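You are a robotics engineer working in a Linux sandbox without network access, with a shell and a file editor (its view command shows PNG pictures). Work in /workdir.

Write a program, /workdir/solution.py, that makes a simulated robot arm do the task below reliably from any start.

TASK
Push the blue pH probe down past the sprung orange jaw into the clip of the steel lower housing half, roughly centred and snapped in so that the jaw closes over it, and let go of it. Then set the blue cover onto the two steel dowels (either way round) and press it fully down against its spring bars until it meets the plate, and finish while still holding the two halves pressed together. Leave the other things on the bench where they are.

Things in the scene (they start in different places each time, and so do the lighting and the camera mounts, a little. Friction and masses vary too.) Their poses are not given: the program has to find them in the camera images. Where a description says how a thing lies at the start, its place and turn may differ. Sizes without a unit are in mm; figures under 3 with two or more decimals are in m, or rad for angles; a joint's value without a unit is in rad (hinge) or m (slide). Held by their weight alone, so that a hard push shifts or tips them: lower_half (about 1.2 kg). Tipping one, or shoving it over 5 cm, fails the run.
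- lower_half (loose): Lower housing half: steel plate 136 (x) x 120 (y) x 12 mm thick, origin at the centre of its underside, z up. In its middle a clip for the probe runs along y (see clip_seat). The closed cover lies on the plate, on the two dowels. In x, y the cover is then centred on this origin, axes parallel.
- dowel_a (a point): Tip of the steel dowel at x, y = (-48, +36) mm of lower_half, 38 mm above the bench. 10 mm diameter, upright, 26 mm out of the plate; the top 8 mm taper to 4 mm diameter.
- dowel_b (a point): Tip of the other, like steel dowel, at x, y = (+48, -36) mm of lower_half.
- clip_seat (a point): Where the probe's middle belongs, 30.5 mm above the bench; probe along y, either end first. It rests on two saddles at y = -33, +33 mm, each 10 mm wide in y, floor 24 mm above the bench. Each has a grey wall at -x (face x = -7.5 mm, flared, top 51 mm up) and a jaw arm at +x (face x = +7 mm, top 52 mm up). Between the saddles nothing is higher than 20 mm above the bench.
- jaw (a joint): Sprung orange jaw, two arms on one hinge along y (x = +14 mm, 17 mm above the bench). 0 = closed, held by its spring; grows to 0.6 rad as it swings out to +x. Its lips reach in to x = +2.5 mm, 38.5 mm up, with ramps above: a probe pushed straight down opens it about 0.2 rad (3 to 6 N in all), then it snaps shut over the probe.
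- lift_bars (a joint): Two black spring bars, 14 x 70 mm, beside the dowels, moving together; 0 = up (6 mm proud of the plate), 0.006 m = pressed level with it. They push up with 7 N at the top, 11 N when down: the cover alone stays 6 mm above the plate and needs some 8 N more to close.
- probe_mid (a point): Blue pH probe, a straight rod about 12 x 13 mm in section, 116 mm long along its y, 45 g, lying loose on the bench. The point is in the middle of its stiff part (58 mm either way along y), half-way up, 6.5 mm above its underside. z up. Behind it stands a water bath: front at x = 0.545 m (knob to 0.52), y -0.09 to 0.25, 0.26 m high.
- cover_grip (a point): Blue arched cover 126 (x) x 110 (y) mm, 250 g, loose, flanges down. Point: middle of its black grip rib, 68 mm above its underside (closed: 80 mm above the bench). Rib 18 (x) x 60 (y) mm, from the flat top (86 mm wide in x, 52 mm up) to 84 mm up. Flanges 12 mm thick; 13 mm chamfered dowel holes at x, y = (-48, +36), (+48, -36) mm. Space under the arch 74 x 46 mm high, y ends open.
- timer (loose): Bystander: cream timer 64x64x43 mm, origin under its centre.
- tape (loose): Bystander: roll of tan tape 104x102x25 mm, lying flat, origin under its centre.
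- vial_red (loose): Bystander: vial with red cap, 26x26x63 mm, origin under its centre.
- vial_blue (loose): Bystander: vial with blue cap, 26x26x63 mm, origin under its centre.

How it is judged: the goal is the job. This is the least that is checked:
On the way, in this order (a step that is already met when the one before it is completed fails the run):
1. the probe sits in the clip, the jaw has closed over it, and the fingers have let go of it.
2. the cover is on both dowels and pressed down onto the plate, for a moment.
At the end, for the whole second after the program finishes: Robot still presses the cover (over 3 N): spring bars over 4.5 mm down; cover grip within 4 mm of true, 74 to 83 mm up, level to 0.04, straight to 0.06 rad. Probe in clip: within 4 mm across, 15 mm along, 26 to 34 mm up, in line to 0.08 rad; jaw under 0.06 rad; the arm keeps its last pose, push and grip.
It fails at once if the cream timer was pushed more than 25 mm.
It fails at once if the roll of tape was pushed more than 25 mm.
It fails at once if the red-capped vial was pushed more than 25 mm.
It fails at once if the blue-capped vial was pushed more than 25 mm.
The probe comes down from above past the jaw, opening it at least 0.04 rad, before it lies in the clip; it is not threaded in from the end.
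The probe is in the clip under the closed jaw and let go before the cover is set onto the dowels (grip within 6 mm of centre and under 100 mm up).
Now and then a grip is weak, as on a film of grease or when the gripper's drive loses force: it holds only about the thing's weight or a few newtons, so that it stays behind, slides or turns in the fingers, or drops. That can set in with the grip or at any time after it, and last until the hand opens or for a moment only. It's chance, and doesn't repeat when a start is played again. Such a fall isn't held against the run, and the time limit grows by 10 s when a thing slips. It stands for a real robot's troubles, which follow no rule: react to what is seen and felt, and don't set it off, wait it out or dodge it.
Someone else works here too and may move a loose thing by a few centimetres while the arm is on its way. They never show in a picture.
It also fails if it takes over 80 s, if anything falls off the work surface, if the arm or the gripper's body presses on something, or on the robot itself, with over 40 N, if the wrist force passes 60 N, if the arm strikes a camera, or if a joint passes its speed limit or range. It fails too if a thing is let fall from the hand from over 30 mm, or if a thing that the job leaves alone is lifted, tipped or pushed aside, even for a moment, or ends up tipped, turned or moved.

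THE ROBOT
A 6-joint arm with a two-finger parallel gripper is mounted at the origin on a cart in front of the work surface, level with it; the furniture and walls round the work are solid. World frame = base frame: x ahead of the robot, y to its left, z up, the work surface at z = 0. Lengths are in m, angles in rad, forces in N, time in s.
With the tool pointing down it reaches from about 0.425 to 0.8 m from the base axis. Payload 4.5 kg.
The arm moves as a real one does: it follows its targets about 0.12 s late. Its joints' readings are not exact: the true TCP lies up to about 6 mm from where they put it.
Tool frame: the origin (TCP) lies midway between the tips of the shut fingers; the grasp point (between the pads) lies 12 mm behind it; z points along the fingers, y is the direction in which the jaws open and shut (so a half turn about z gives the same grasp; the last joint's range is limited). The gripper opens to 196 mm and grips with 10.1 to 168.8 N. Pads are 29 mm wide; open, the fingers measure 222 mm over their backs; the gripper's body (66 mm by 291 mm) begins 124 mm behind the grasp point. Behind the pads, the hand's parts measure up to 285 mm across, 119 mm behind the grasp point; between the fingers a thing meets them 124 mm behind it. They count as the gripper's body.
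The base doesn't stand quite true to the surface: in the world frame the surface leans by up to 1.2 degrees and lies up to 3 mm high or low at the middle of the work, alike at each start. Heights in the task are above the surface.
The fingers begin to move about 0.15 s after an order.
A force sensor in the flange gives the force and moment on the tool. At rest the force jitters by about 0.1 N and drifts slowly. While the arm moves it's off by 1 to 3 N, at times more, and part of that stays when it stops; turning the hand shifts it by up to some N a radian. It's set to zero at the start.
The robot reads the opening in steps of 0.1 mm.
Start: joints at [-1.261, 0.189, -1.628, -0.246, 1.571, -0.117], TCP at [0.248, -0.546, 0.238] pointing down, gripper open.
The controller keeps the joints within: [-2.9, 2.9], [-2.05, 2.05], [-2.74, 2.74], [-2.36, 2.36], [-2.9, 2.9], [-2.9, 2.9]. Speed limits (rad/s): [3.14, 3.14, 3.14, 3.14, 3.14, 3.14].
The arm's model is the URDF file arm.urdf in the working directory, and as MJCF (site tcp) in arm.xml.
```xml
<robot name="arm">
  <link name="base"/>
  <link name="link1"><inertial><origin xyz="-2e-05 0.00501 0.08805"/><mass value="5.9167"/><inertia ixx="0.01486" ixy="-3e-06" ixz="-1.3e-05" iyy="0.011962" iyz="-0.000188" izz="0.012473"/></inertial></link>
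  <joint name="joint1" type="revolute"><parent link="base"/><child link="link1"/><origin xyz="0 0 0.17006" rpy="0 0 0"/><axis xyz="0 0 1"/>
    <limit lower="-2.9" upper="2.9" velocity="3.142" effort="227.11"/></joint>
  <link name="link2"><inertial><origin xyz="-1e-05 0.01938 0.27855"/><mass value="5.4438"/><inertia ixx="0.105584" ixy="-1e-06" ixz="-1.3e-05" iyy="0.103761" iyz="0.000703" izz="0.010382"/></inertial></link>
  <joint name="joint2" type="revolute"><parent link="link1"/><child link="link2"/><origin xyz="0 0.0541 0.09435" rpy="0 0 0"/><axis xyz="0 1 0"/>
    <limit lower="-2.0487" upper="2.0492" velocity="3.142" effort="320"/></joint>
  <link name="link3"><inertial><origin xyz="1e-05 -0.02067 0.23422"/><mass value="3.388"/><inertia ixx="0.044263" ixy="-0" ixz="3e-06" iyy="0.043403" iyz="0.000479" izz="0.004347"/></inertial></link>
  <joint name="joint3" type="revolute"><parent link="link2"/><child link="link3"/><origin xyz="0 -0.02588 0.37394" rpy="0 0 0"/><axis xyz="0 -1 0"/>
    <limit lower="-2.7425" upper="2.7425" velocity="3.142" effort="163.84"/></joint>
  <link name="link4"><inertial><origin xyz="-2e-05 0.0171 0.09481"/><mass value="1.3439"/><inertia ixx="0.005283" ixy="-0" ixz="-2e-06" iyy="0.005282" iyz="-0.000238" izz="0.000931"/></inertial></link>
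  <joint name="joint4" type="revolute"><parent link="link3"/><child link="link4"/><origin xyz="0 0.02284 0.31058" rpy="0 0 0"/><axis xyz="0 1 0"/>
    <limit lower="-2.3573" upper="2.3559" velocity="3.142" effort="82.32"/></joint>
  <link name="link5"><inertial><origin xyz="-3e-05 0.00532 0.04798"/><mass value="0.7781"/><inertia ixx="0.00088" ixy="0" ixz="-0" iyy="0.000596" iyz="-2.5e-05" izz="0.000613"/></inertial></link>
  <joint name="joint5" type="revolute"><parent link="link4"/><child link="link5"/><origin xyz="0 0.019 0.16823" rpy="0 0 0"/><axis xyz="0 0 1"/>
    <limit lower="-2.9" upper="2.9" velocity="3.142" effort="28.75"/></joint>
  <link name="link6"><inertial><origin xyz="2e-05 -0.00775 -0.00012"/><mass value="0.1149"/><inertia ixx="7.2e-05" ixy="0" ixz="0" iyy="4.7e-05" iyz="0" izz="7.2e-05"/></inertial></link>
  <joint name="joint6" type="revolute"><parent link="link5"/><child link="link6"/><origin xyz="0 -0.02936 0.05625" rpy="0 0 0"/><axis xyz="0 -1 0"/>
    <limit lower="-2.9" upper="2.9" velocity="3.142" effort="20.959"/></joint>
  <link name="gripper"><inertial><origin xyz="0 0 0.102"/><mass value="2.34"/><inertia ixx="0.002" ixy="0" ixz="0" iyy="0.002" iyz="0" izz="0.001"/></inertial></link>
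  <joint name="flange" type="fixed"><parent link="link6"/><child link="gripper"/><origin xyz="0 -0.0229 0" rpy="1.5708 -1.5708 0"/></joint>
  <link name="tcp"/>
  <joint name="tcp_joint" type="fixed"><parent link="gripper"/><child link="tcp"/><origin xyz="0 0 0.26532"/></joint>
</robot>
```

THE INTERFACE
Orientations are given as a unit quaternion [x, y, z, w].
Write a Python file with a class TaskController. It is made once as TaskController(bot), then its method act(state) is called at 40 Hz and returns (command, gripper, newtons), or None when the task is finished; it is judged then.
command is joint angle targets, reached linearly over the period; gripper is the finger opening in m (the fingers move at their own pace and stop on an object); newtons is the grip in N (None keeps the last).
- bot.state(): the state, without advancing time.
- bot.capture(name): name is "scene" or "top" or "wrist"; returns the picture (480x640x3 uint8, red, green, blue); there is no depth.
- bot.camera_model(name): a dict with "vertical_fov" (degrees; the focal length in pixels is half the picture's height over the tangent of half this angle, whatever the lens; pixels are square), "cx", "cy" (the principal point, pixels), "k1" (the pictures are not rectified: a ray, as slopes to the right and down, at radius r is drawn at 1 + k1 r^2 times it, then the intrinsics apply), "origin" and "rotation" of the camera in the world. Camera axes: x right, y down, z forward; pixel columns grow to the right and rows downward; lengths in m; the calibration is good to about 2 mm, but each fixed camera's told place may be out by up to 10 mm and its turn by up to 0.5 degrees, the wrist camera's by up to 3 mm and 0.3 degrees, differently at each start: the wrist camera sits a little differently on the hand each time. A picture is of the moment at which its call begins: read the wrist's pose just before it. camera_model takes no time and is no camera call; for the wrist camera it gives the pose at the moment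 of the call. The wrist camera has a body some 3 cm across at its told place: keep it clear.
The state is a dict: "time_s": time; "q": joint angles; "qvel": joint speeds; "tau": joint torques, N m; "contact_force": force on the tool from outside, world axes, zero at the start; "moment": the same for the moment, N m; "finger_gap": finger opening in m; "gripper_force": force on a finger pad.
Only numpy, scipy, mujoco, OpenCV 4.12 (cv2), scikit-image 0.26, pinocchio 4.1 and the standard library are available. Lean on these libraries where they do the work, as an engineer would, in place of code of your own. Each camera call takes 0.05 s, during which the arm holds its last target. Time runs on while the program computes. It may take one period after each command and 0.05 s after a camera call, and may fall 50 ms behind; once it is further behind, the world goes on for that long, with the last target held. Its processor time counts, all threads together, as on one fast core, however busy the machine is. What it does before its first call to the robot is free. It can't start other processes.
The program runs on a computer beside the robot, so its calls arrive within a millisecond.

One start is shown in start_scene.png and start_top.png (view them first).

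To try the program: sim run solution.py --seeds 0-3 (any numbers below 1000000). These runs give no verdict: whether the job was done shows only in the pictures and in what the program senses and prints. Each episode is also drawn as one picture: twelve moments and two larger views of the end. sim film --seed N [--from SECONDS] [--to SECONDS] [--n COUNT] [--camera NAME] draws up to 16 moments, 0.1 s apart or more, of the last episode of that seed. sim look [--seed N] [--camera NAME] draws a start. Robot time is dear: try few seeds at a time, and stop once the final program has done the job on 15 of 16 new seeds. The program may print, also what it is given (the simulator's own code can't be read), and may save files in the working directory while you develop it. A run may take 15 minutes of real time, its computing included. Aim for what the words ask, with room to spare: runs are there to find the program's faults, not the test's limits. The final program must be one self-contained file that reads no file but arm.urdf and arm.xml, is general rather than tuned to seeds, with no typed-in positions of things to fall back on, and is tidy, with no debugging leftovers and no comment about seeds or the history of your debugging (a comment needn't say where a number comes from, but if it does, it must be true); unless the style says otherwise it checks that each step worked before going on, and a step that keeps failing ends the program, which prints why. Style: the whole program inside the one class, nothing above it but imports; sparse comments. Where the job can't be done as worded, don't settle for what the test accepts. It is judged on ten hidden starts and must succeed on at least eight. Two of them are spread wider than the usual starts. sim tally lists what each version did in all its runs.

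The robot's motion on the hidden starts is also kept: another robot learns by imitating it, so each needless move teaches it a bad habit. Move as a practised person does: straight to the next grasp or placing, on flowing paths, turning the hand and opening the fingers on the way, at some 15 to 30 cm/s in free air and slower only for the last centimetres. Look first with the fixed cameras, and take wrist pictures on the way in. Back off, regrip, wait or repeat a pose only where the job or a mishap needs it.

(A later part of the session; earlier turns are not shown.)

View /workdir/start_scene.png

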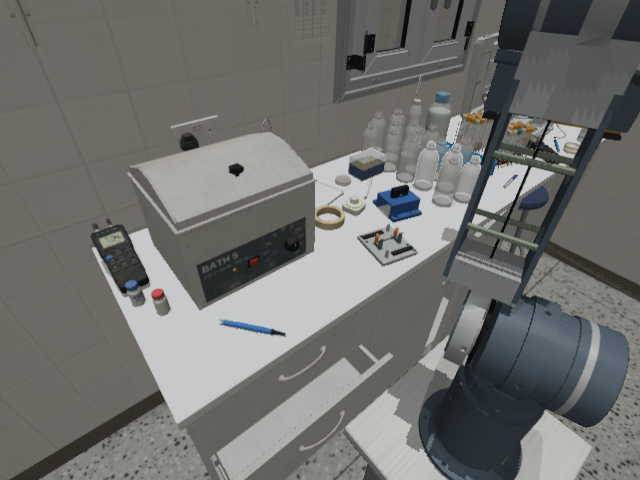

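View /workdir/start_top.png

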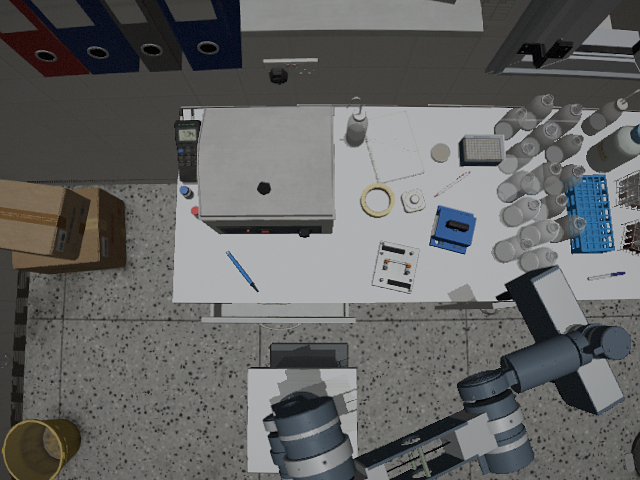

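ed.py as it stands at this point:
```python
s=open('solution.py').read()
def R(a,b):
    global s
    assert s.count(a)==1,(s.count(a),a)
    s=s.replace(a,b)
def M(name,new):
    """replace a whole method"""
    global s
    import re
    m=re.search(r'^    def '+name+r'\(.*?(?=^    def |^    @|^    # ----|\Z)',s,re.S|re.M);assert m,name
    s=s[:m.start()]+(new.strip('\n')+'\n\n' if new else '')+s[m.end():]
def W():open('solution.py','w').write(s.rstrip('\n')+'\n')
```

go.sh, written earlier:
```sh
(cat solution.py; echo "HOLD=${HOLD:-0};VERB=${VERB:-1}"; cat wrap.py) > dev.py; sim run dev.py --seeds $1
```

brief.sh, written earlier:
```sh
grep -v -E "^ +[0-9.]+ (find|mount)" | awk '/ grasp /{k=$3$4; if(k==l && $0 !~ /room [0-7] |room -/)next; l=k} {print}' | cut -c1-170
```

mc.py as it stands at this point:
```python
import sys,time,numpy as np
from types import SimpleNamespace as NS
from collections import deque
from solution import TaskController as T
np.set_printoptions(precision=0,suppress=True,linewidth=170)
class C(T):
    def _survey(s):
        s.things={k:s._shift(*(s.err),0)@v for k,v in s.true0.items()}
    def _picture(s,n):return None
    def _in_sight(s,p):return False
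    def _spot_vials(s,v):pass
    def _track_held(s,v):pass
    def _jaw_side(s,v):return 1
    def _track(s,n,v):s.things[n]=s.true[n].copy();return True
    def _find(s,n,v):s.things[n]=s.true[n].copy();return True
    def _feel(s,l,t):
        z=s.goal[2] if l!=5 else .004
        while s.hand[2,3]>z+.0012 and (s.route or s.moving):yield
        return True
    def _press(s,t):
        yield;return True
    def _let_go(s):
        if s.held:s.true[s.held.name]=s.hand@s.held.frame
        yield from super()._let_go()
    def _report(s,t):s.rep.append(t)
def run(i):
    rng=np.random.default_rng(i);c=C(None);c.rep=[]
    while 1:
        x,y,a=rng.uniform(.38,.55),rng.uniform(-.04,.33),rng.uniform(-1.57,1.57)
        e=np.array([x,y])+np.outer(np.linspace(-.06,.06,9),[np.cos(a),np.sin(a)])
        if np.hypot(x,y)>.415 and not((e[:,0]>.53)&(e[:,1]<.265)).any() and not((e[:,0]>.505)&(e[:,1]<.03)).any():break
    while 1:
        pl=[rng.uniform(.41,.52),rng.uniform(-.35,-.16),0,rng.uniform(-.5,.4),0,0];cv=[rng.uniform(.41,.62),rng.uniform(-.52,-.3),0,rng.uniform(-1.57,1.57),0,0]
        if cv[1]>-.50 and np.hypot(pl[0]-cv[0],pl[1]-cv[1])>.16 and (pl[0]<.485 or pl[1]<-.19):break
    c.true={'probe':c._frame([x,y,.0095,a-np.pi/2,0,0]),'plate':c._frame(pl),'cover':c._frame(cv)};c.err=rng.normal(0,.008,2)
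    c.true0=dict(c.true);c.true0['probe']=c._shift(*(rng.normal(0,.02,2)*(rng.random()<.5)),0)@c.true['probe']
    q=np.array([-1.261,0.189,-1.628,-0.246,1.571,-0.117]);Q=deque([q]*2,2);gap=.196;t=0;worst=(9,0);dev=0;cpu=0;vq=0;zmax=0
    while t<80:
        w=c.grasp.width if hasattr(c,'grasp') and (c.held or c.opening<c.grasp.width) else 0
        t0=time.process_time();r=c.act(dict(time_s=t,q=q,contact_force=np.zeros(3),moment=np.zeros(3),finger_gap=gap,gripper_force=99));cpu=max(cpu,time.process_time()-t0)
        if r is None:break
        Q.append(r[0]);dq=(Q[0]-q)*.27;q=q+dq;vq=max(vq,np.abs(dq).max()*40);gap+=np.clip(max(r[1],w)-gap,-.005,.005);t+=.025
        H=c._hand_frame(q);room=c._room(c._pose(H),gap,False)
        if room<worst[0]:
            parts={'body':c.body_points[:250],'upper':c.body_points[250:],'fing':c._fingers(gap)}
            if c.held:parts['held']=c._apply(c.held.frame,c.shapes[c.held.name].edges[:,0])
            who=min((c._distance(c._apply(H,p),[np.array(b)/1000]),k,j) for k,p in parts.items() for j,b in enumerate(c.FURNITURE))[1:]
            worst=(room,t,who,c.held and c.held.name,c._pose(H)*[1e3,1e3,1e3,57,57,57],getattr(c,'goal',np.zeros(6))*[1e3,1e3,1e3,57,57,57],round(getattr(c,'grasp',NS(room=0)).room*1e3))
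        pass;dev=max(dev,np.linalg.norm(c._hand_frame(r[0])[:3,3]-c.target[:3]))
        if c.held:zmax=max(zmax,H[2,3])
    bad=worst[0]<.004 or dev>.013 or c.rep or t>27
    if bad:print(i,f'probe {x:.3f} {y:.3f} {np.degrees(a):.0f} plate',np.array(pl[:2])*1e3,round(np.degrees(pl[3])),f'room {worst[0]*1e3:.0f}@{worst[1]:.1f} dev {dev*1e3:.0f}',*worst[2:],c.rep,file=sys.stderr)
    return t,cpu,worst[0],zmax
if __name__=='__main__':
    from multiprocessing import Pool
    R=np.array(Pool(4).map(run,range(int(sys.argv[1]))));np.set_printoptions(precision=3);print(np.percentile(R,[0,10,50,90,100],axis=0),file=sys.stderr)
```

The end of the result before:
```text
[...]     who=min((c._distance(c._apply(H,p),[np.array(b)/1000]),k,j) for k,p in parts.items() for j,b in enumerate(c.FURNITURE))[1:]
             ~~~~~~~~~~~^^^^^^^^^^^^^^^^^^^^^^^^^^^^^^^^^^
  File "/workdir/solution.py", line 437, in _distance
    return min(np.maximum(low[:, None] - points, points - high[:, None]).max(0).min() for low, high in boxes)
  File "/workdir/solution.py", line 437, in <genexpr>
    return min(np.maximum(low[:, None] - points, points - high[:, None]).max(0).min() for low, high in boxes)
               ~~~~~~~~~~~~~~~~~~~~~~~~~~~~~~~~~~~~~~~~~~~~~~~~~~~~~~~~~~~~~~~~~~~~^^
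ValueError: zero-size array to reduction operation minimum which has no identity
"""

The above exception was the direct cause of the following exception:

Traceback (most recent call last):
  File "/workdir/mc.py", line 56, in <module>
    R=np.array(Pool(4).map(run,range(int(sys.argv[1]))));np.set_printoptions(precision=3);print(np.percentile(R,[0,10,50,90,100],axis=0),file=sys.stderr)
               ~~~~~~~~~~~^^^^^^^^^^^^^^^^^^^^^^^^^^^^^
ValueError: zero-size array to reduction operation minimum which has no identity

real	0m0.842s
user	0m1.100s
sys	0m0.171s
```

```bash
cd /workdir; sed -i "s/c.body_points\[:250\]/c.body_points[:136]/; s/c.body_points\[250:\]/c.body_points[136:]/" mc.py; time OMP_NUM_THREADS=1 python mc.py 300 | sort | uniq -c
```

```text
    300 Probe clipped in, cover pressed down.
57 probe 0.496 0.133 61 plate [ 447. -314.] -4 room 1@5.1 dev 0 ('held', 0) probe [490. 133.  10.  15. -20.   0.] [ 450. -304.   30.   86.  -20.   -0.] 19 []
23 probe 0.498 0.197 -67 plate [ 423. -226.] 15 room -1@5.3 dev 8 ('held', 0) probe [496. 197.   9. -32. -16.   0.] [ 429. -224.   29.  105.  -16.    0.] 12 []
28 probe 0.525 0.287 48 plate [ 414. -340.] -12 room -8@3.7 dev 0 ('body', 0) None [519. 265. 117.  91.   4.  -0.] [525. 287.   4.  93.   4.   0.] 11 []
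96 probe 0.463 0.157 33 plate [ 420. -167.] 18 room -3@14.6 dev 4 ('body', 0) cover [ 412. -141.  120.  -71.    7.    0.] [ 420. -167.   66.  -71.    7.    0.] 21 []
115 probe 0.486 0.112 -51 plate [ 458. -321.] -19 room 3@5.4 dev 0 ('held', 0) probe [486. 112.  52. -16. -12.   0.] [ 453. -321.   28.   70.  -12.   -0.] 12 []
81 probe 0.454 0.038 74 plate [ 477. -266.] -3 room 4@11.5 dev 0 ('held', 2) cover [ 508. -499.   63.   50.   -0.    0.] [ 477. -266.   65.   87.    0.    0.] 18 []
118 probe 0.538 0.307 -40 plate [ 477. -254.] 2 room -14@3.4 dev 2 ('fing', 0) None [510. 250. 171.  91.   4.  -0.] [538. 307.   4.  94.   4.   0.] 27 []
119 probe 0.404 0.240 -86 plate [ 472. -347.] 0 room -5@3.2 dev 2 ('body', 0) None [404. 213. 108. 115.   0.   0.] [404. 240.   3. 117.   0.   0.] 17 []
138 probe 0.540 0.280 17 plate [ 432. -285.] 0 room 2@7.1 dev 2 ('fing', 0) probe [477. 237. 170. -67. -20.   0.] [ 432. -276.   30.    0.  -20.    0.] 24 []
128 probe 0.536 0.272 2 plate [ 455. -185.] -11 room -11@7.3 dev 0 ('fing', 0) probe [488. 245. 170. -83. -20.   0.] [ 455. -195.   30.  -11.  -20.   -0.] 11 []
212 probe 0.507 0.263 89 plate [ 475. -245.] -20 room -5@4.8 dev 2 ('body', 0) None [525. 244. 121. 134.   4.   0.] [507. 263.   4. 134.   4.  -0.] 9 []
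196 probe 0.544 0.304 59 plate [ 452. -224.] 6 room -4@3.5 dev 0 ('fing', 0) None [505. 260. 170.  91.   4.  -0.] [544. 304.   4.  93.   4.   0.] 25 []
180 probe 0.415 0.026 5 plate [ 443. -167.] 16 room -5@13.7 dev 6 ('body', 0) cover [ 434. -137.  121.  -74.    7.    0.] [ 443. -167.   66.  -74.    7.    0.] 27 []
217 probe 0.492 0.086 73 plate [ 505. -208.] -28 room -2@9.0 dev 2 ('body', 0) None [ 506. -209.  112.  -27.  -27.    0.] [ 505. -208.   30.  -27.  -27.    0.] 1 []
220 probe 0.480 0.321 63 plate [ 428. -291.] -15 room -11@3.4 dev 3 ('body', 0) None [483. 285. 118.  84.   0.   0.] [480. 321.   3.  85.   0.   0.] 24 []
170 probe 0.514 0.315 65 plate [ 484. -186.] 17 room 4@3.6 dev 0 ('body', 0) None [510. 284. 127.  87.   4.   0.] [514. 315.   4.  87.   4.   0.] 19 []
229 probe 0.431 0.190 -20 plate [ 475. -171.] 20 room -6@14.9 dev 7 ('body', 0) cover [ 466. -147.  120.  -69.    7.    0.] [ 475. -171.   66.  -69.    7.   -0.] 21 []
206 probe 0.527 0.104 89 plate [ 445. -181.] -23 room -0@4.6 dev 2 ('fing', 1) None [527. 104.   9.  -1. -20.   0.] [527. 104.   8.  -1. -20.   0.] 0 []
249 probe 0.541 0.324 79 plate [ 414. -186.] 18 room -12@3.9 dev 0 ('body', 0) None [536. 299. 116.  78.   0.   0.] [541. 324.   3.  78.   0.   0.] 12 []
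235 probe 0.465 -0.014 -78 plate [ 421. -180.] -11 room 1@2.5 dev 3 ('body', 0) None [ 491.  -12.  120. -166.    0.    0.] [ 465.  -14.    3. -167.    0.    0.] 14 []
237 probe 0.461 -0.009 -53 plate [ 497. -193.] -24 room 3@5.0 dev 7 ('held', 1) probe [462.  -9.  51. -18.  -8.   0.] [ 499. -186.   27.   65.   -8.    0.] 24 []
292 probe 0.502 0.186 -63 plate [ 471. -186.] 13 room -5@5.3 dev 9 ('held', 0) probe [498. 186.   9. -28. -16.   0.] [ 458. -178.   29.  102.  -16.    0.] 11 []
259 probe 0.493 0.075 62 plate [ 423. -224.] -1 room 3@4.8 dev 6 ('held', 0) probe [488.  75.  11.  16. -20.   0.] [ 429. -220.   30.   89.  -20.   -0.] 9 []
293 probe 0.420 0.301 74 plate [ 443. -182.] 9 room 1@3.4 dev 0 ('body', 0) None [424. 270. 129.  96.   0.   0.] [420. 301.   3.  96.   0.   0.] 31 []
262 probe 0.515 0.285 -82 plate [ 447. -237.] -6 room -7@3.8 dev 0 ('body', 0) None [522. 261. 118.  97.   4.   0.] [515. 285.   4.  97.   4.   0.] 11 []
[[14.225  0.004 -0.014  0.119]
 [15.075  0.005  0.006  0.12 ]
 [16.325  0.015  0.016  0.12 ]
 [17.953  0.041  0.028  0.175]
 [19.45   0.085  0.068  0.175]]

real	0m22.010s
user	1m23.087s
sys	0m0.436s
```

```bash
cd /workdir; python - <<'E'
from ed import *
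M('_travel','''
    def _travel(self, end):
        """Route to `end`: up, across and round the bath, as low and direct as there is room for."""
        start, best = self.lead, None
        if np.linalg.norm(end[:2] - start[:2]) < 0.06 and abs(end[3] - start[3]) < 0.4:
            return [(np.r_[start[:2], max(start[2], end[2] - 0.006), start[3:]], 0.2), (end, 0.15)]
        opening = self.grasp.width if self.held else self.opening
        wanted = min(0.02, self._room(end, opening, reach=False) - 0.002)
        for detour in self.DETOURS:
            poses = [self._within_reach(pose) for pose in self._path(start, end, **detour)]
            room = min(self._room(pose, opening, reach=False) for pose in poses[1:-1])
            if best is None or room > best[0] + 0.003:
                best = room, poses
            if room > wanted:
                break
        first, *between, last = best[1]
        first[:2], first[3:], last[:2], last[3:] = start[:2], start[3:], end[:2], end[3:]
        return [(first, 0.22)] + [(pose, self.FREE_SPEED) for pose in [*between, last, end]]

    @staticmethod
    def _path(start, end, bow=0.0, arch=0.0, height=0.0, lane=None):
        """Poses that bow towards the robot, arch up, keep to a height, or square off along a lane in x."""
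        first = np.r_[start[:2], max(start[2], min(end[2], 0.12) - 0.012, height), start[3:]]
        last = np.r_[end[:2], max(end[2], height), end[3:]]
        count = int(max(np.linalg.norm((last - first)[:2]) / 0.035, abs(last[3] - first[3]) / 0.2)) + 4
        shares = np.linspace(0, 1, count)
        bulge = 1 - (2 * shares - 1) ** 4
        poses = first + np.outer(shares, last - first)
        poses[:, 0] -= np.clip(poses[:, 0] - 0.4, 0, bow * bulge)
        poses[:, 2] += np.maximum(0, arch - poses[:, 2]) * bulge
        if lane:
            poses[:, 0] = np.minimum(poses[:, 0], lane)
            poses = np.vstack([np.linspace(first, poses[0], 3)[:-1], poses, np.linspace(poses[-1], last, 3)[1:]])
        return poses

    def _legs(self, goal, stage):
        """The last stretch to a goal, coming in more steeply where there is no room to hang back."""
        way, opening = self.STAGES[stage]["way"], self.grasp.width if self.held else self.opening
        wanted = min(0.018, self._room(goal, opening, reach=False) - 0.002)
        for share in (1.0, 0.6, 0.3, 0.0):
            legs = [(self._off(goal, share * back, up), speed) for back, up, speed in way]
            if self._room(legs[0][0] * [1, 1, 0.9, 1, 1, 1], opening, reach=False) > wanted:
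                break
        return legs
''')
R('''    BATH = [''','''    DETOURS = [{}, dict(bow=0.03), dict(arch=0.175), dict(bow=0.06), dict(bow=0.04, arch=0.175), dict(height=0.17),
               dict(lane=0.42), dict(bow=0.06, height=0.17), dict(lane=0.42, height=0.17)]

    BATH = [''')
R('''            legs = [(self._off(self.goal, back, up), speed) for back, up, speed in way[first:]]
''','''            legs = self._legs(self.goal, stage)[first:]
''')
R("self._travel(self._off(goal, *way[0][:2]))","self._travel(self._legs(goal, stage)[0][0])")
R('''self._travel(self._off(grasp.pose, *self.STAGES[name]["way"][0][:2]))''','self._travel(self._legs(grasp.pose, name)[0][0])')
R('''        if grasp.skew and self.vials:
            swung = self._apply(self._frame(grasp.pose) @ grasp.frame, np.outer(np.linspace(-0.058, 0.058, 13), [0, 1, 0]))
            yield min(np.linalg.norm(swung[:, :2] - vial, axis=1).min() for vial in self.vials.values()) - 0.025
''','''        if grasp.skew and not grasp.by_ends:
            swung = self._apply(self._frame(grasp.pose) @ grasp.frame, np.outer(np.linspace(-0.06, 0.06, 13), [0, 1, 0]))
            yield self._distance(swung - [grasp.draw, 0, 0], [np.array(self.KNOB) / 1000]) + 0.002
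            for vial in self.vials.values():
                yield np.linalg.norm(swung[:, :2] - vial, axis=1).min() - 0.025
''')
R("    FURNITURE = [BATH, [(520, -45, 0), (545, 20, 120)], [(410, -900, 0), (900, -585, 165)]]",
"    KNOB = [(520, -45, 0), (545, 20, 120)]\n    BOTTLES = [(410, -900, 0), (900, -585, 165)]\n    FURNITURE = [BATH, KNOB, BOTTLES]")
R("[[0, -0.062, 0], [0, 0.062, 0]]","[[0, -0.064, 0], [0, 0.064, 0]]")
R("new_grasp, low = abs(change[3]) > 0.6,","new_grasp, low = abs(change[3]) > 0.3,")
W()
E
time OMP_NUM_THREADS=1 python mc.py 400 | sort | uniq -c
```

```text
    400 Probe clipped in, cover pressed down.
81 probe 0.454 0.038 74 plate [ 477. -266.] -3 room 4@11.7 dev 0 ('held', 2) cover [ 508. -499.   63.   50.   -0.    0.] [ 477. -266.   65.   87.    0.    0.] 18 []
57 probe 0.496 0.133 61 plate [ 447. -314.] -4 room 1@5.1 dev 0 ('held', 0) probe [490. 133.  11.  15. -20.   0.] [ 450. -304.   30.   86.  -20.   -0.] 17 []
82 probe 0.418 0.073 81 plate [ 465. -206.] -22 room 2@8.8 dev 1 ('body', 0) None [ 469. -219.  125.  -23.   -6.    0.] [ 466. -206.   25.  -21.   -7.    0.] 24 []
23 probe 0.498 0.197 -67 plate [ 423. -226.] 15 room -0@5.3 dev 8 ('held', 0) probe [495. 197.   9. -32. -16.   0.] [ 429. -224.   29.  105.  -16.    0.] 12 []
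141 probe 0.505 0.329 -90 plate [ 430. -247.] 2 room 3@3.4 dev 0 ('body', 0) None [499. 289. 132.  87.   0.   0.] [505. 329.   3.  90.   0.   0.] 34 []
118 probe 0.538 0.307 -40 plate [ 477. -254.] 2 room 1@6.2 dev 2 ('held', 0) probe [538. 307.   7.  94.   4.   0.] [ 488. -246.   26.   92.    4.   -0.] 27 []
196 probe 0.544 0.304 59 plate [ 452. -224.] 6 room -2@6.1 dev 0 ('held', 0) probe [542. 304.   6.  93.   4.   0.] [ 448. -225.   26.   95.    4.    0.] 25 []
225 probe 0.482 0.120 90 plate [ 512. -243.] -26 room -1@6.9 dev 2 ('body', 0) probe [ 497. -223.  126.  -24.  -12.    0.] [ 512. -244.   28.  -26.  -12.    0.] 15 []
206 probe 0.527 0.104 89 plate [ 445. -181.] -23 room -0@4.6 dev 2 ('fing', 1) None [527. 104.   9.  -1. -20.   0.] [527. 104.   8.  -1. -20.   0.] 0 []
256 probe 0.502 0.326 89 plate [ 467. -227.] -9 room 3@3.4 dev 4 ('body', 0) None [495. 292. 132.  86.   0.   0.] [502. 326.   3.  89.   0.   0.] 30 []
212 probe 0.507 0.263 89 plate [ 475. -245.] -20 room -1@6.1 dev 2 ('held', 0) probe [502. 263.   7. 134.   4.   0.] [ 477. -228.   26.   70.    4.    0.] 9 []
240 probe 0.451 0.152 -78 plate [ 511. -218.] -4 room 3@9.5 dev 0 ('body', 0) None [ 510. -229.  127.   -9.  -10.    0.] [ 512. -218.   26.   -4.  -11.    0.] 17 []
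217 probe 0.492 0.086 73 plate [ 505. -208.] -28 room -4@9.0 dev 2 ('body', 0) None [ 501. -215.  120.  -29.  -25.    0.] [ 505. -208.   30.  -27.  -27.    0.] 1 []
292 probe 0.502 0.186 -63 plate [ 471. -186.] 13 room -5@5.3 dev 9 ('held', 0) probe [498. 186.   9. -28. -16.   0.] [ 458. -178.   29.  102.  -16.    0.] 11 []
220 probe 0.480 0.321 63 plate [ 428. -291.] -15 room 3@3.5 dev 3 ('body', 0) None [484. 302. 132.  83.   0.   0.] [480. 321.   3.  85.   0.   0.] 24 []
249 probe 0.541 0.324 79 plate [ 414. -186.] 18 room 1@3.6 dev 0 ('body', 0) None [531. 316. 129.  76.   0.   0.] [541. 324.   3.  78.   0.   0.] 12 []
350 probe 0.493 0.231 40 plate [ 428. -304.] -11 room 2@5.2 dev 0 ('held', 0) probe [491. 231.  11.  17. -20.   0.] [ 428. -313.   30.   78.  -20.    0.] 20 []
351 probe 0.490 0.146 -65 plate [ 412. -205.] -22 room 4@5.1 dev 7 ('held', 0) probe [486. 146.  10. -19. -16.   0.] [ 413. -216.   29.   68.  -16.    0.] 20 []
330 probe 0.547 0.302 58 plate [ 440. -188.] -18 room -5@6.1 dev 0 ('held', 0) probe [545. 302.   6.  92.   4.   0.] [ 445. -190.   26.   72.    4.    0.] 22 []
358 probe 0.493 0.109 -67 plate [ 507. -196.] -12 room 2@5.3 dev 10 ('held', 0) probe [488. 109.  11. -21. -20.   0.] [ 502. -182.   30.   77.  -20.   -0.] 13 []
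308 probe 0.497 0.163 63 plate [ 459. -203.] -8 room 1@5.1 dev 0 ('held', 0) probe [490. 163.  10.  17. -20.   0.] [ 469. -202.   30.   82.  -20.    0.] 16 []
360 probe 0.537 0.287 71 plate [ 479. -264.] -15 room -2@6.5 dev 1 ('held', 0) probe [538. 287. 108. -85. -20.   0.] [ 481. -270.   30.   74.  -20.   -0.] 25 []
320 probe 0.489 0.090 -55 plate [ 476. -196.] -5 room 4@4.9 dev 10 ('held', 0) probe [484.  90.   8.  -9. -12.   0.] [ 478. -179.   28.   85.  -12.   -0.] 19 []
323 probe 0.427 0.269 85 plate [ 481. -201.] -22 room 1@3.3 dev 0 ('body', 0) None [431. 264. 128.  94.   4.  -0.] [427. 269.   4.  96.   4.   0.] 10 []
399 probe 0.463 0.322 58 plate [ 423. -249.] -1 room -1@3.5 dev 0 ('body', 0) None [461. 311. 128.  78.   0.   0.] [463. 322.   3.  80.   0.   0.] 16 []
[[14.225  0.004 -0.005  0.119]
 [15.075  0.006  0.006  0.12 ]
 [16.3    0.017  0.016  0.12 ]
 [17.875  0.047  0.026  0.175]
 [19.175  0.084  0.068  0.175]]

real	0m28.458s
user	1m50.706s
sys	0m0.349s
```

```bash
cd /workdir; python - <<'E'
from ed import *
import ed
R("[(pose, self.FREE_SPEED) for pose in [*between, last, end]]","[(pose, self.FREE_SPEED) for pose in [*between, last]] + [(end, 0.17)]")
ed.s=ed.s.replace("arch=0.175","arch=0.18").replace("height=0.17)","height=0.18)")
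R("[np.array(self.KNOB) / 1000]) + 0.002","np.array([self.BATH, self.KNOB]) / 1000) + 0.0105")
W()
E
OMP_NUM_THREADS=1 python mc.py 400 2>&1 | grep -v -E "clipped|'held', 0"; INJ=b sh go.sh 3 | sh brief.sh;  INJ=c sh go.sh 4 | sh brief.sh
```

```text
81 probe 0.454 0.038 74 plate [ 477. -266.] -3 room 4@11.7 dev 0 ('held', 2) cover [ 508. -499.   63.   50.   -0.    0.] [ 477. -266.   65.   87.    0.    0.] 18 []
82 probe 0.418 0.073 81 plate [ 465. -206.] -22 room 2@8.8 dev 1 ('body', 0) None [ 469. -218.  125.  -23.   -6.    0.] [ 466. -206.   25.  -21.   -7.    0.] 24 []
141 probe 0.505 0.329 -90 plate [ 430. -247.] 2 room 4@3.5 dev 0 ('body', 0) None [500. 292. 130.  88.   0.   0.] [505. 329.   3.  90.   0.   0.] 34 []
225 probe 0.482 0.120 90 plate [ 512. -243.] -26 room 1@6.9 dev 2 ('body', 0) probe [ 498. -225.  126.  -24.  -12.    0.] [ 512. -244.   28.  -26.  -12.    0.] 15 []
206 probe 0.527 0.104 89 plate [ 445. -181.] -23 room -0@4.6 dev 2 ('fing', 1) None [527. 104.   9.  -1. -20.   0.] [527. 104.   8.  -1. -20.   0.] 0 []
256 probe 0.502 0.326 89 plate [ 467. -227.] -9 room 4@3.5 dev 4 ('body', 0) None [496. 295. 129.  86.   0.   0.] [502. 326.   3.  89.   0.   0.] 30 []
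240 probe 0.451 0.152 -78 plate [ 511. -218.] -4 room 4@9.5 dev 0 ('body', 0) None [ 511. -228.  128.   -8.  -10.    0.] [ 512. -218.   26.   -4.  -11.    0.] 17 []
217 probe 0.492 0.086 73 plate [ 505. -208.] -28 room -3@9.0 dev 2 ('body', 0) None [ 501. -215.  120.  -29.  -25.    0.] [ 505. -208.   30.  -27.  -27.    0.] 1 []
249 probe 0.541 0.324 79 plate [ 414. -186.] 18 room 3@3.6 dev 0 ('body', 0) None [531. 316. 132.  76.   0.   0.] [541. 324.   3.  78.   0.   0.] 12 []
381 probe 0.517 0.309 70 plate [ 484. -287.] -3 room 2@3.6 dev 0 ('body', 0) None [509. 305. 130.  79.   2.  -0.] [517. 309.   4.  81.   4.   0.] 15 []
323 probe 0.427 0.269 85 plate [ 481. -201.] -22 room 2@3.4 dev 0 ('body', 0) None [431. 266. 127.  94.   4.  -0.] [427. 269.   4.  96.   4.   0.] 10 []
399 probe 0.463 0.322 58 plate [ 423. -249.] -1 room 1@3.5 dev 0 ('body', 0) None [461. 310. 130.  78.   0.   0.] [463. 322.   3.  80.   0.   0.] 16 []
[[14.225  0.004 -0.005  0.119]
 [15.075  0.006  0.006  0.12 ]
 [16.325  0.017  0.016  0.12 ]
 [18.025  0.047  0.027  0.18 ]
 [19.4    0.082  0.068  0.18 ]]
seed 3: ran (32.15 s, 0.28 s of it while the program computed)
  peaks (forces smoothed over 0.04 s; joint_speed as a share of its limit): {'wrist_N': 19.74, 'joint_speed': 0.72}; upsets: ['probe was moved 25 mm at 2.2 s']
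  printed:
    8.2 s: a slip while carrying the probe
    13.2 s: a slip while carrying the cover
    18.7 s: a bump while carrying the cover
    22.2 s: no clear sight on the way to the cover
    Probe clipped in, cover pressed down.
    saved r10
    0.00 grasp probe side [455.1  78.6   5.  -24.5  -8.    0. ] skew 0.2 al 0.0 room 16 open 44 draw 0 cpu 0.012
    1.15 track plate True 0.61 (1.0, 119, 1.0) [ 478.6 -301.1   -2.     2.1    0.     0. ] hand [ 281.9 -427.4  217.8  -57.9]
    2.62 track probe False 0.41 None [455.1  78.6   9.5  54.    0.    0. ] hand [393.1 -35.5 148.8 -32.6]
    3.15 track probe True 0.55 None [442.6 102.7   9.5  51.8   0.    0. ] hand [430.2  83.6 116.6 -24.9]
    3.55 track probe True 0.54 (0.9, 54, 0.1) [442.5 102.6   9.5  51.8   0.    0. ] hand [440.3  97.7  61.2 -25.9]
    5.12 feel True dz 0.1 z 5.2 [-4.8  0.7  7.5]
    5.60 closed 0.012194 34.99108672142029
    7.38 held (0.83, 30, 0.3) [ 0.6  0.1  3.7 90.   0.   8. ] jaw 0
    7.38 track plate False 0.11 (1.0, 21, 1.4) [ 478.6 -301.1   -2.     2.1    0.     0. ] hand [ 439.1 -183.6  107.    54.9]
    7.67 held (0.83, 30, 0.3) [ 0.6  0.1  3.7 89.9  0.   8. ] jaw 0
    7.67 track plate True 0.28 (1.0, 49, 1.4) [ 474.7 -300.3   -2.     2.5    0.     0. ] hand [ 457.6 -264.2  109.6   78. ]
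    7.75 INJECT probe
    8.10 held (0.75, 24, 0.3) [ 0.6  0.1  3.7 89.9  0.   8. ] jaw 1.0
    8.10 track plate True 0.44 (1.0, 96, 0.5) [ 474.9 -300.     0.2    2.3    0.     0. ] hand [ 476.3 -304.1   83.3   92.2]
    9.62 track plate True 0.73 (1.0, 129, 0.6) [ 475.1 -300.2   -0.1    2.3    0.     0. ] hand [ 477.  -334.8  165.    92.5]
    9.62 track probe True 0.83 (0.96, 94, 3.2) [ 473.8 -309.7   38.     2.4   -0.     0. ] hand [ 477.  -334.8  165.    92.5]
    9.62 grasp cover side [ 551.8 -459.2   55.    96.     0.     0. ] skew 0.0 al 0.0 room 78 open 44 draw 0 cpu 0.000
    10.28 track cover True 0.32 (0.99, 95, 1.6) [ 544.5 -452.3   -1.3    6.2    0.     0. ] hand [ 512.1 -402.9  154.7   94.1]
    10.68 track cover True 0.67 (0.99, 141, 1.7) [ 545.2 -452.    -1.9    6.     0.     0. ] hand [ 546.4 -471.6  130.7   95.9]
    10.97 track cover True 0.53 (0.99, 115, 1.3) [ 545.1 -452.    -1.8    5.9    0.     0. ] hand [ 544.9 -455.2  101.1   96.1]
    12.22 feel True dz 0.4 z 50.6 [-4.4  0.   5.4]
    12.62 closed 0.017822 59.84928608970222
    14.43 track plate True 0.48 (1.0, 96, 0.6) [ 476.6 -299.7    0.6    2.3    0.     0. ] hand [ 524.5 -457.5  165.8   94.6]
    14.43 track cover True 0.71 (0.96, 168, 4.2) [ 536.3 -440.1   -0.6   10.9    1.     0.3] hand [ 524.5 -457.5  165.8   94.6]
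    14.50 track cover True 0.74 (0.97, 174, 3.0) [ 536.4 -440.2   -0.9   10.9    1.     0.3] hand [ 524.4 -458.7  165.5   94.6]
    15.12 track cover True 0.68 (1.0, 142, 2.4) [ 536.4 -440.2   -2.5   10.9    1.     0.3] hand [ 540.3 -460.   128.1  100.5]
    15.40 track cover True 0.54 (1.0, 114, 1.4) [ 536.3 -440.5   -2.6   11.     1.     0.3] hand [ 538.3 -442.6  100.3  101. ]
    16.57 feel True dz 1.0 z 50.4 [-4.3 -0.3  5.3]
    16.98 closed 0.017822 60.035620272683445
    17.73 held (0.95, 105, 1.1) [ -0.1   0.3 -52.5 270.1  -0.   -0.3] jaw 1.0
    17.73 track plate True 0.74 (1.0, 136, 0.5) [ 476.  -300.     0.2    2.3    0.     0. ] hand [ 506.7 -407.   115.1   96.4]
    18.05 INJECT cover
    18.07 held (0.93, 103, 1.2) [  0.2   0.3 -52.5 -90.   -0.   -0. ] jaw 1.0
    18.07 track plate True 0.29 (1.0, 51, 0.8) [ 475.3 -300.    -0.     2.3    0.     0. ] hand [ 478.2 -344.9  120.3   92.3]
    19.70 feel True dz 46.7 z 111.2 [-3.1 -1.4  4.8]
    20.98 track plate False 0.26 (0.22, 30, 1.2) [ 475.3 -300.    -0.     2.3    0.     0. ] hand [ 477.3 -336.6  165.1   92.2]
    21.15 track cover False 0.4 (0.08, 11, 0.1) [ 512.7 -352.4    3.  -198.     0.     0. ] hand [ 477.2 -337.9  165.    92.2]
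    21.88 track cover False 0.43 (0.11, 19, 0.1) [ 512.7 -352.4    3.  -198.     0.     0. ] hand [ 503.5 -372.2  134.4   73.3]
    22.18 track cover False 0.35 (0.09, 12, 0.1) [ 512.7 -352.4    3.  -198.     0.     0. ] hand [ 512.2 -356.4  106.6   72. ]
    23.25 track plate False 0.34 (0.28, 38, 1.1) [ 475.3 -300.    -0.     2.3    0.     0. ] hand [ 501.6 -388.6  165.    72. ]
    23.25 track cover True 0.53 (0.93, 249, 2.6) [ 474.5 -319.8   30.6 -182.6    7.4  -13.3] hand [ 501.6 -388.6  165.    72. ]
    23.32 track cover True 0.81 (0.93, 252, 1.8) [ 474.6 -319.8   30.8 -182.6    7.4  -13.3] hand [ 501.3 -389.3  165.    72. ]
    23.98 track cover True 0.57 (0.93, 103, 1.9) [ 474.6 -319.7   30.9 -182.5    7.4  -13.3] hand [ 469.6 -358.9  161.    88.3]
    24.27 track cover True 0.41 (0.93, 91, 1.8) [ 474.4 -319.9   31.4 -182.6    7.4  -13.3] hand [ 467.7 -334.9  135.4   90.5]
    25.38 feel False dz 1.4 z 86.3 [-3.5 -1.7  4. ]
    25.75 closed 0.017822 61.415129612076726
    26.70 held (0.93, 99, 1.6) [-13.8   0.9 -54.6  90.4  -0.1  13.3] jaw 1.0
    26.70 track plate True 0.37 (1.0, 65, 0.8) [ 476.6 -299.8   -0.2    2.9    0.     0. ] hand [ 478.1 -374.2  124.8   92.3]
    27.18 held (0.97, 103, 1.6) [-13.7   0.8 -54.7  90.5  -0.1  13.2] jaw 1.0
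    27.18 track plate False 0.2 (1.0, 26, 1.3) [ 476.6 -299.8   -0.2    2.9    0.     0. ] hand [ 478.7 -346.4  122.4   92.4]
    29.43 feel False dz 2.5 z 70.6 [-5.4  1.   6.7]
    30.85 press True dz -1.1 [-6.5  2.7 20. ] tilt [-13.46, 0.91]
seed 3 drawn, picture: /workdir/pics/film_16_3.png
1 run
seed 4: ran (26.89 s, 0.22 s of it while the program computed)
  peaks (forces smoothed over 0.04 s; joint_speed as a share of its limit): {'wrist_N': 23.49, 'joint_speed': 0.56}
  printed:
    6.7 s: a slip while carrying the probe
    20.8 s: the cover did not go down, looking again
    Probe clipped in, cover pressed down.
    saved r11
    0.00 grasp probe side [452.3  24.5   5.   25.6  -8.    0. ] skew -0.6 al 0.0 room 17 open 60 draw 0 cpu 0.027
    1.09 track plate True 0.6 (1.0, 114, 1.0) [ 477.6 -281.5   -1.9 -197.9   -0.     0. ] hand [ 285.6 -429.1  215.1  -46.4]
    2.39 track probe True 0.77 (0.99, 97, 0.1) [458.2  18.    9.5 147.2   0.    0. ] hand [394.3 -88.9 146.5   9.3]
    2.84 track probe True 0.75 (0.98, 89, 0.1) [456.5  16.9   9.5 147.1  -0.    0. ] hand [433.4   3.2 114.7  22.7]
    3.24 track probe True 0.54 (1.0, 65, 0.1) [456.8  17.3   9.5 147.3  -0.    0. ] hand [451.   13.9  59.1  22.8]
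    4.84 feel True dz -0.2 z 4.9 [ 1.8 -0.7  7.2]
    5.42 closed 0.012060000000000001 34.97165322303772
    6.32 INJECT probe
    7.94 track plate True 0.38 (1.0, 68, 1.3) [ 473.8 -282.3   -1.9 -197.7   -0.     0. ] hand [ 416.4 -191.7  164.4   51.8]
    7.94 track probe True 0.83 (0.97, 95, 0.1) [412.4 -88.3   9.5 120.8  -0.    0. ] hand [ 416.4 -191.7  164.4   51.8]
    8.02 track probe True 0.85 (0.98, 96, 0.1) [412.4 -88.3   9.5 120.8  -0.    0. ] hand [ 415.8 -192.3  164.6   51.8]
    8.74 track probe True 0.79 (0.99, 97, 0.1) [411.6 -88.8   9.5 120.9  -0.    0. ] hand [ 392.5 -107.2  114.6   32.1]
    9.14 track probe True 0.6 (1.0, 69, 0.1) [411.6 -88.7   9.5 120.9  -0.    0. ] hand [405.6 -93.1  58.   30.9]
    10.74 feel True dz -0.1 z 2.9 [-2.5  1.6 15.9]
    11.22 closed 0.012194 34.97473418712616
    12.22 held (0.94, 34, 0.3) [ 0.6  0.3  5.8 90.1 -0.   0. ] jaw 0
    12.22 track plate True 0.23 (1.0, 41, 1.7) [ 473.7 -282.5   -2.  -197.6   -0.     0. ] hand [ 432.3 -157.3  100.9   45. ]
    12.52 held (0.83, 30, 0.3) [ 0.7  0.4  5.8 90.1 -0.   0. ] jaw 0.0
    12.52 track plate True 0.32 (1.0, 57, 1.9) [ 474.2 -281.9   -2.1 -197.7   -0.     0. ] hand [ 455.1 -237.5  105.8   61.1]
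    12.97 held (1.0, 36, 0.3) [ 0.9  0.4  5.8 90.1 -0.   0. ] jaw -1.0
    12.97 track plate True 0.61 (1.0, 103, 0.5) [ 474.5 -281.2    0.4 -197.6   -0.    -0. ] hand [ 474.2 -285.7   80.5   72.1]
    14.67 feel True dz 0.5 z 25.6 [ 4.9  4.4 11.6]
    14.89 grasp cover side [ 449.3 -445.    55.   108.     0.     0. ] skew 0.0 al 0.0 room 28 open 44 draw 0 cpu 0.001
    15.74 track plate True 0.74 (1.0, 136, 0.5) [ 475.6 -281.4    0.2 -197.6   -0.     0. ] hand [ 472.5 -323.6  114.8   80.3]
    15.74 track probe True 0.79 (0.86, 84, 2.1) [ 475.7 -281.8   29.  -197.7    0.1    0. ] hand [ 472.5 -323.6  114.8   80.3]
    15.84 track cover False 0.08 None [ 449.3 -445.     3.    18.     0.     0. ] hand [ 470.  -350.3  120.4   85.1]
    16.12 track cover True 0.33 (0.94, 77, 2.0) [ 455.2 -453.1    0.6   16.2   -0.     0. ] hand [ 463.9 -417.3  132.9   97.6]
    16.89 track cover True 0.5 (0.98, 112, 1.4) [ 455.5 -453.     0.    16.3   -0.     0. ] hand [ 455.6 -455.6  102.8  106.3]
    18.22 feel True dz -0.2 z 51.8 [6.1 4.8 4.5]
    18.62 closed 0.017822 59.86712886398152
    19.44 held (0.95, 103, 1.4) [ -0.1   1.  -52.1 -89.9   0.    0.4] jaw -1.0
    19.44 track plate True 0.77 (1.0, 136, 0.5) [ 476.3 -281.3   -0.1 -197.7   -0.     0. ] hand [ 462.2 -387.2  116.7   84.2]
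    19.77 held (0.95, 103, 1.2) [ -0.1   1.  -52.4 -89.9   0.    0.6] jaw -1.0
    19.77 track plate True 0.25 (1.0, 45, 1.0) [ 475.7 -281.4   -0.1 -197.6   -0.     0. ] hand [ 475.6 -322.9  119.6   72.6]
    20.79 feel True dz 25.6 z 90.0 [ 3.6  3.7 14.5]
    21.62 held (0.96, 104, 1.2) [ -0.2   1.  -52.4 270.1   0.    0.5] jaw -1.0
    21.62 track plate True 0.57 (1.0, 104, 0.6) [ 476.  -281.4   -0.2 -197.7   -0.     0. ] hand [ 454.9 -351.5  120.9   72.3]
    22.09 held (0.95, 103, 1.5) [  0.    1.  -52.2 -89.8  -0.    0.6] jaw -1.0
    22.09 track plate True 0.32 (1.0, 55, 0.8) [ 475.7 -281.4   -0.1 -197.7   -0.     0. ] hand [ 462.8 -325.8  118.6   72.2]
    24.34 feel False dz 2.5 z 66.6 [4.2 4.2 7.1]
    25.59 press True dz 0.3 [-6.5  4.5 20.6] tilt [0.39, 0.55]
seed 4 drawn, picture: /workdir/pics/film_17_4.png
1 run
```

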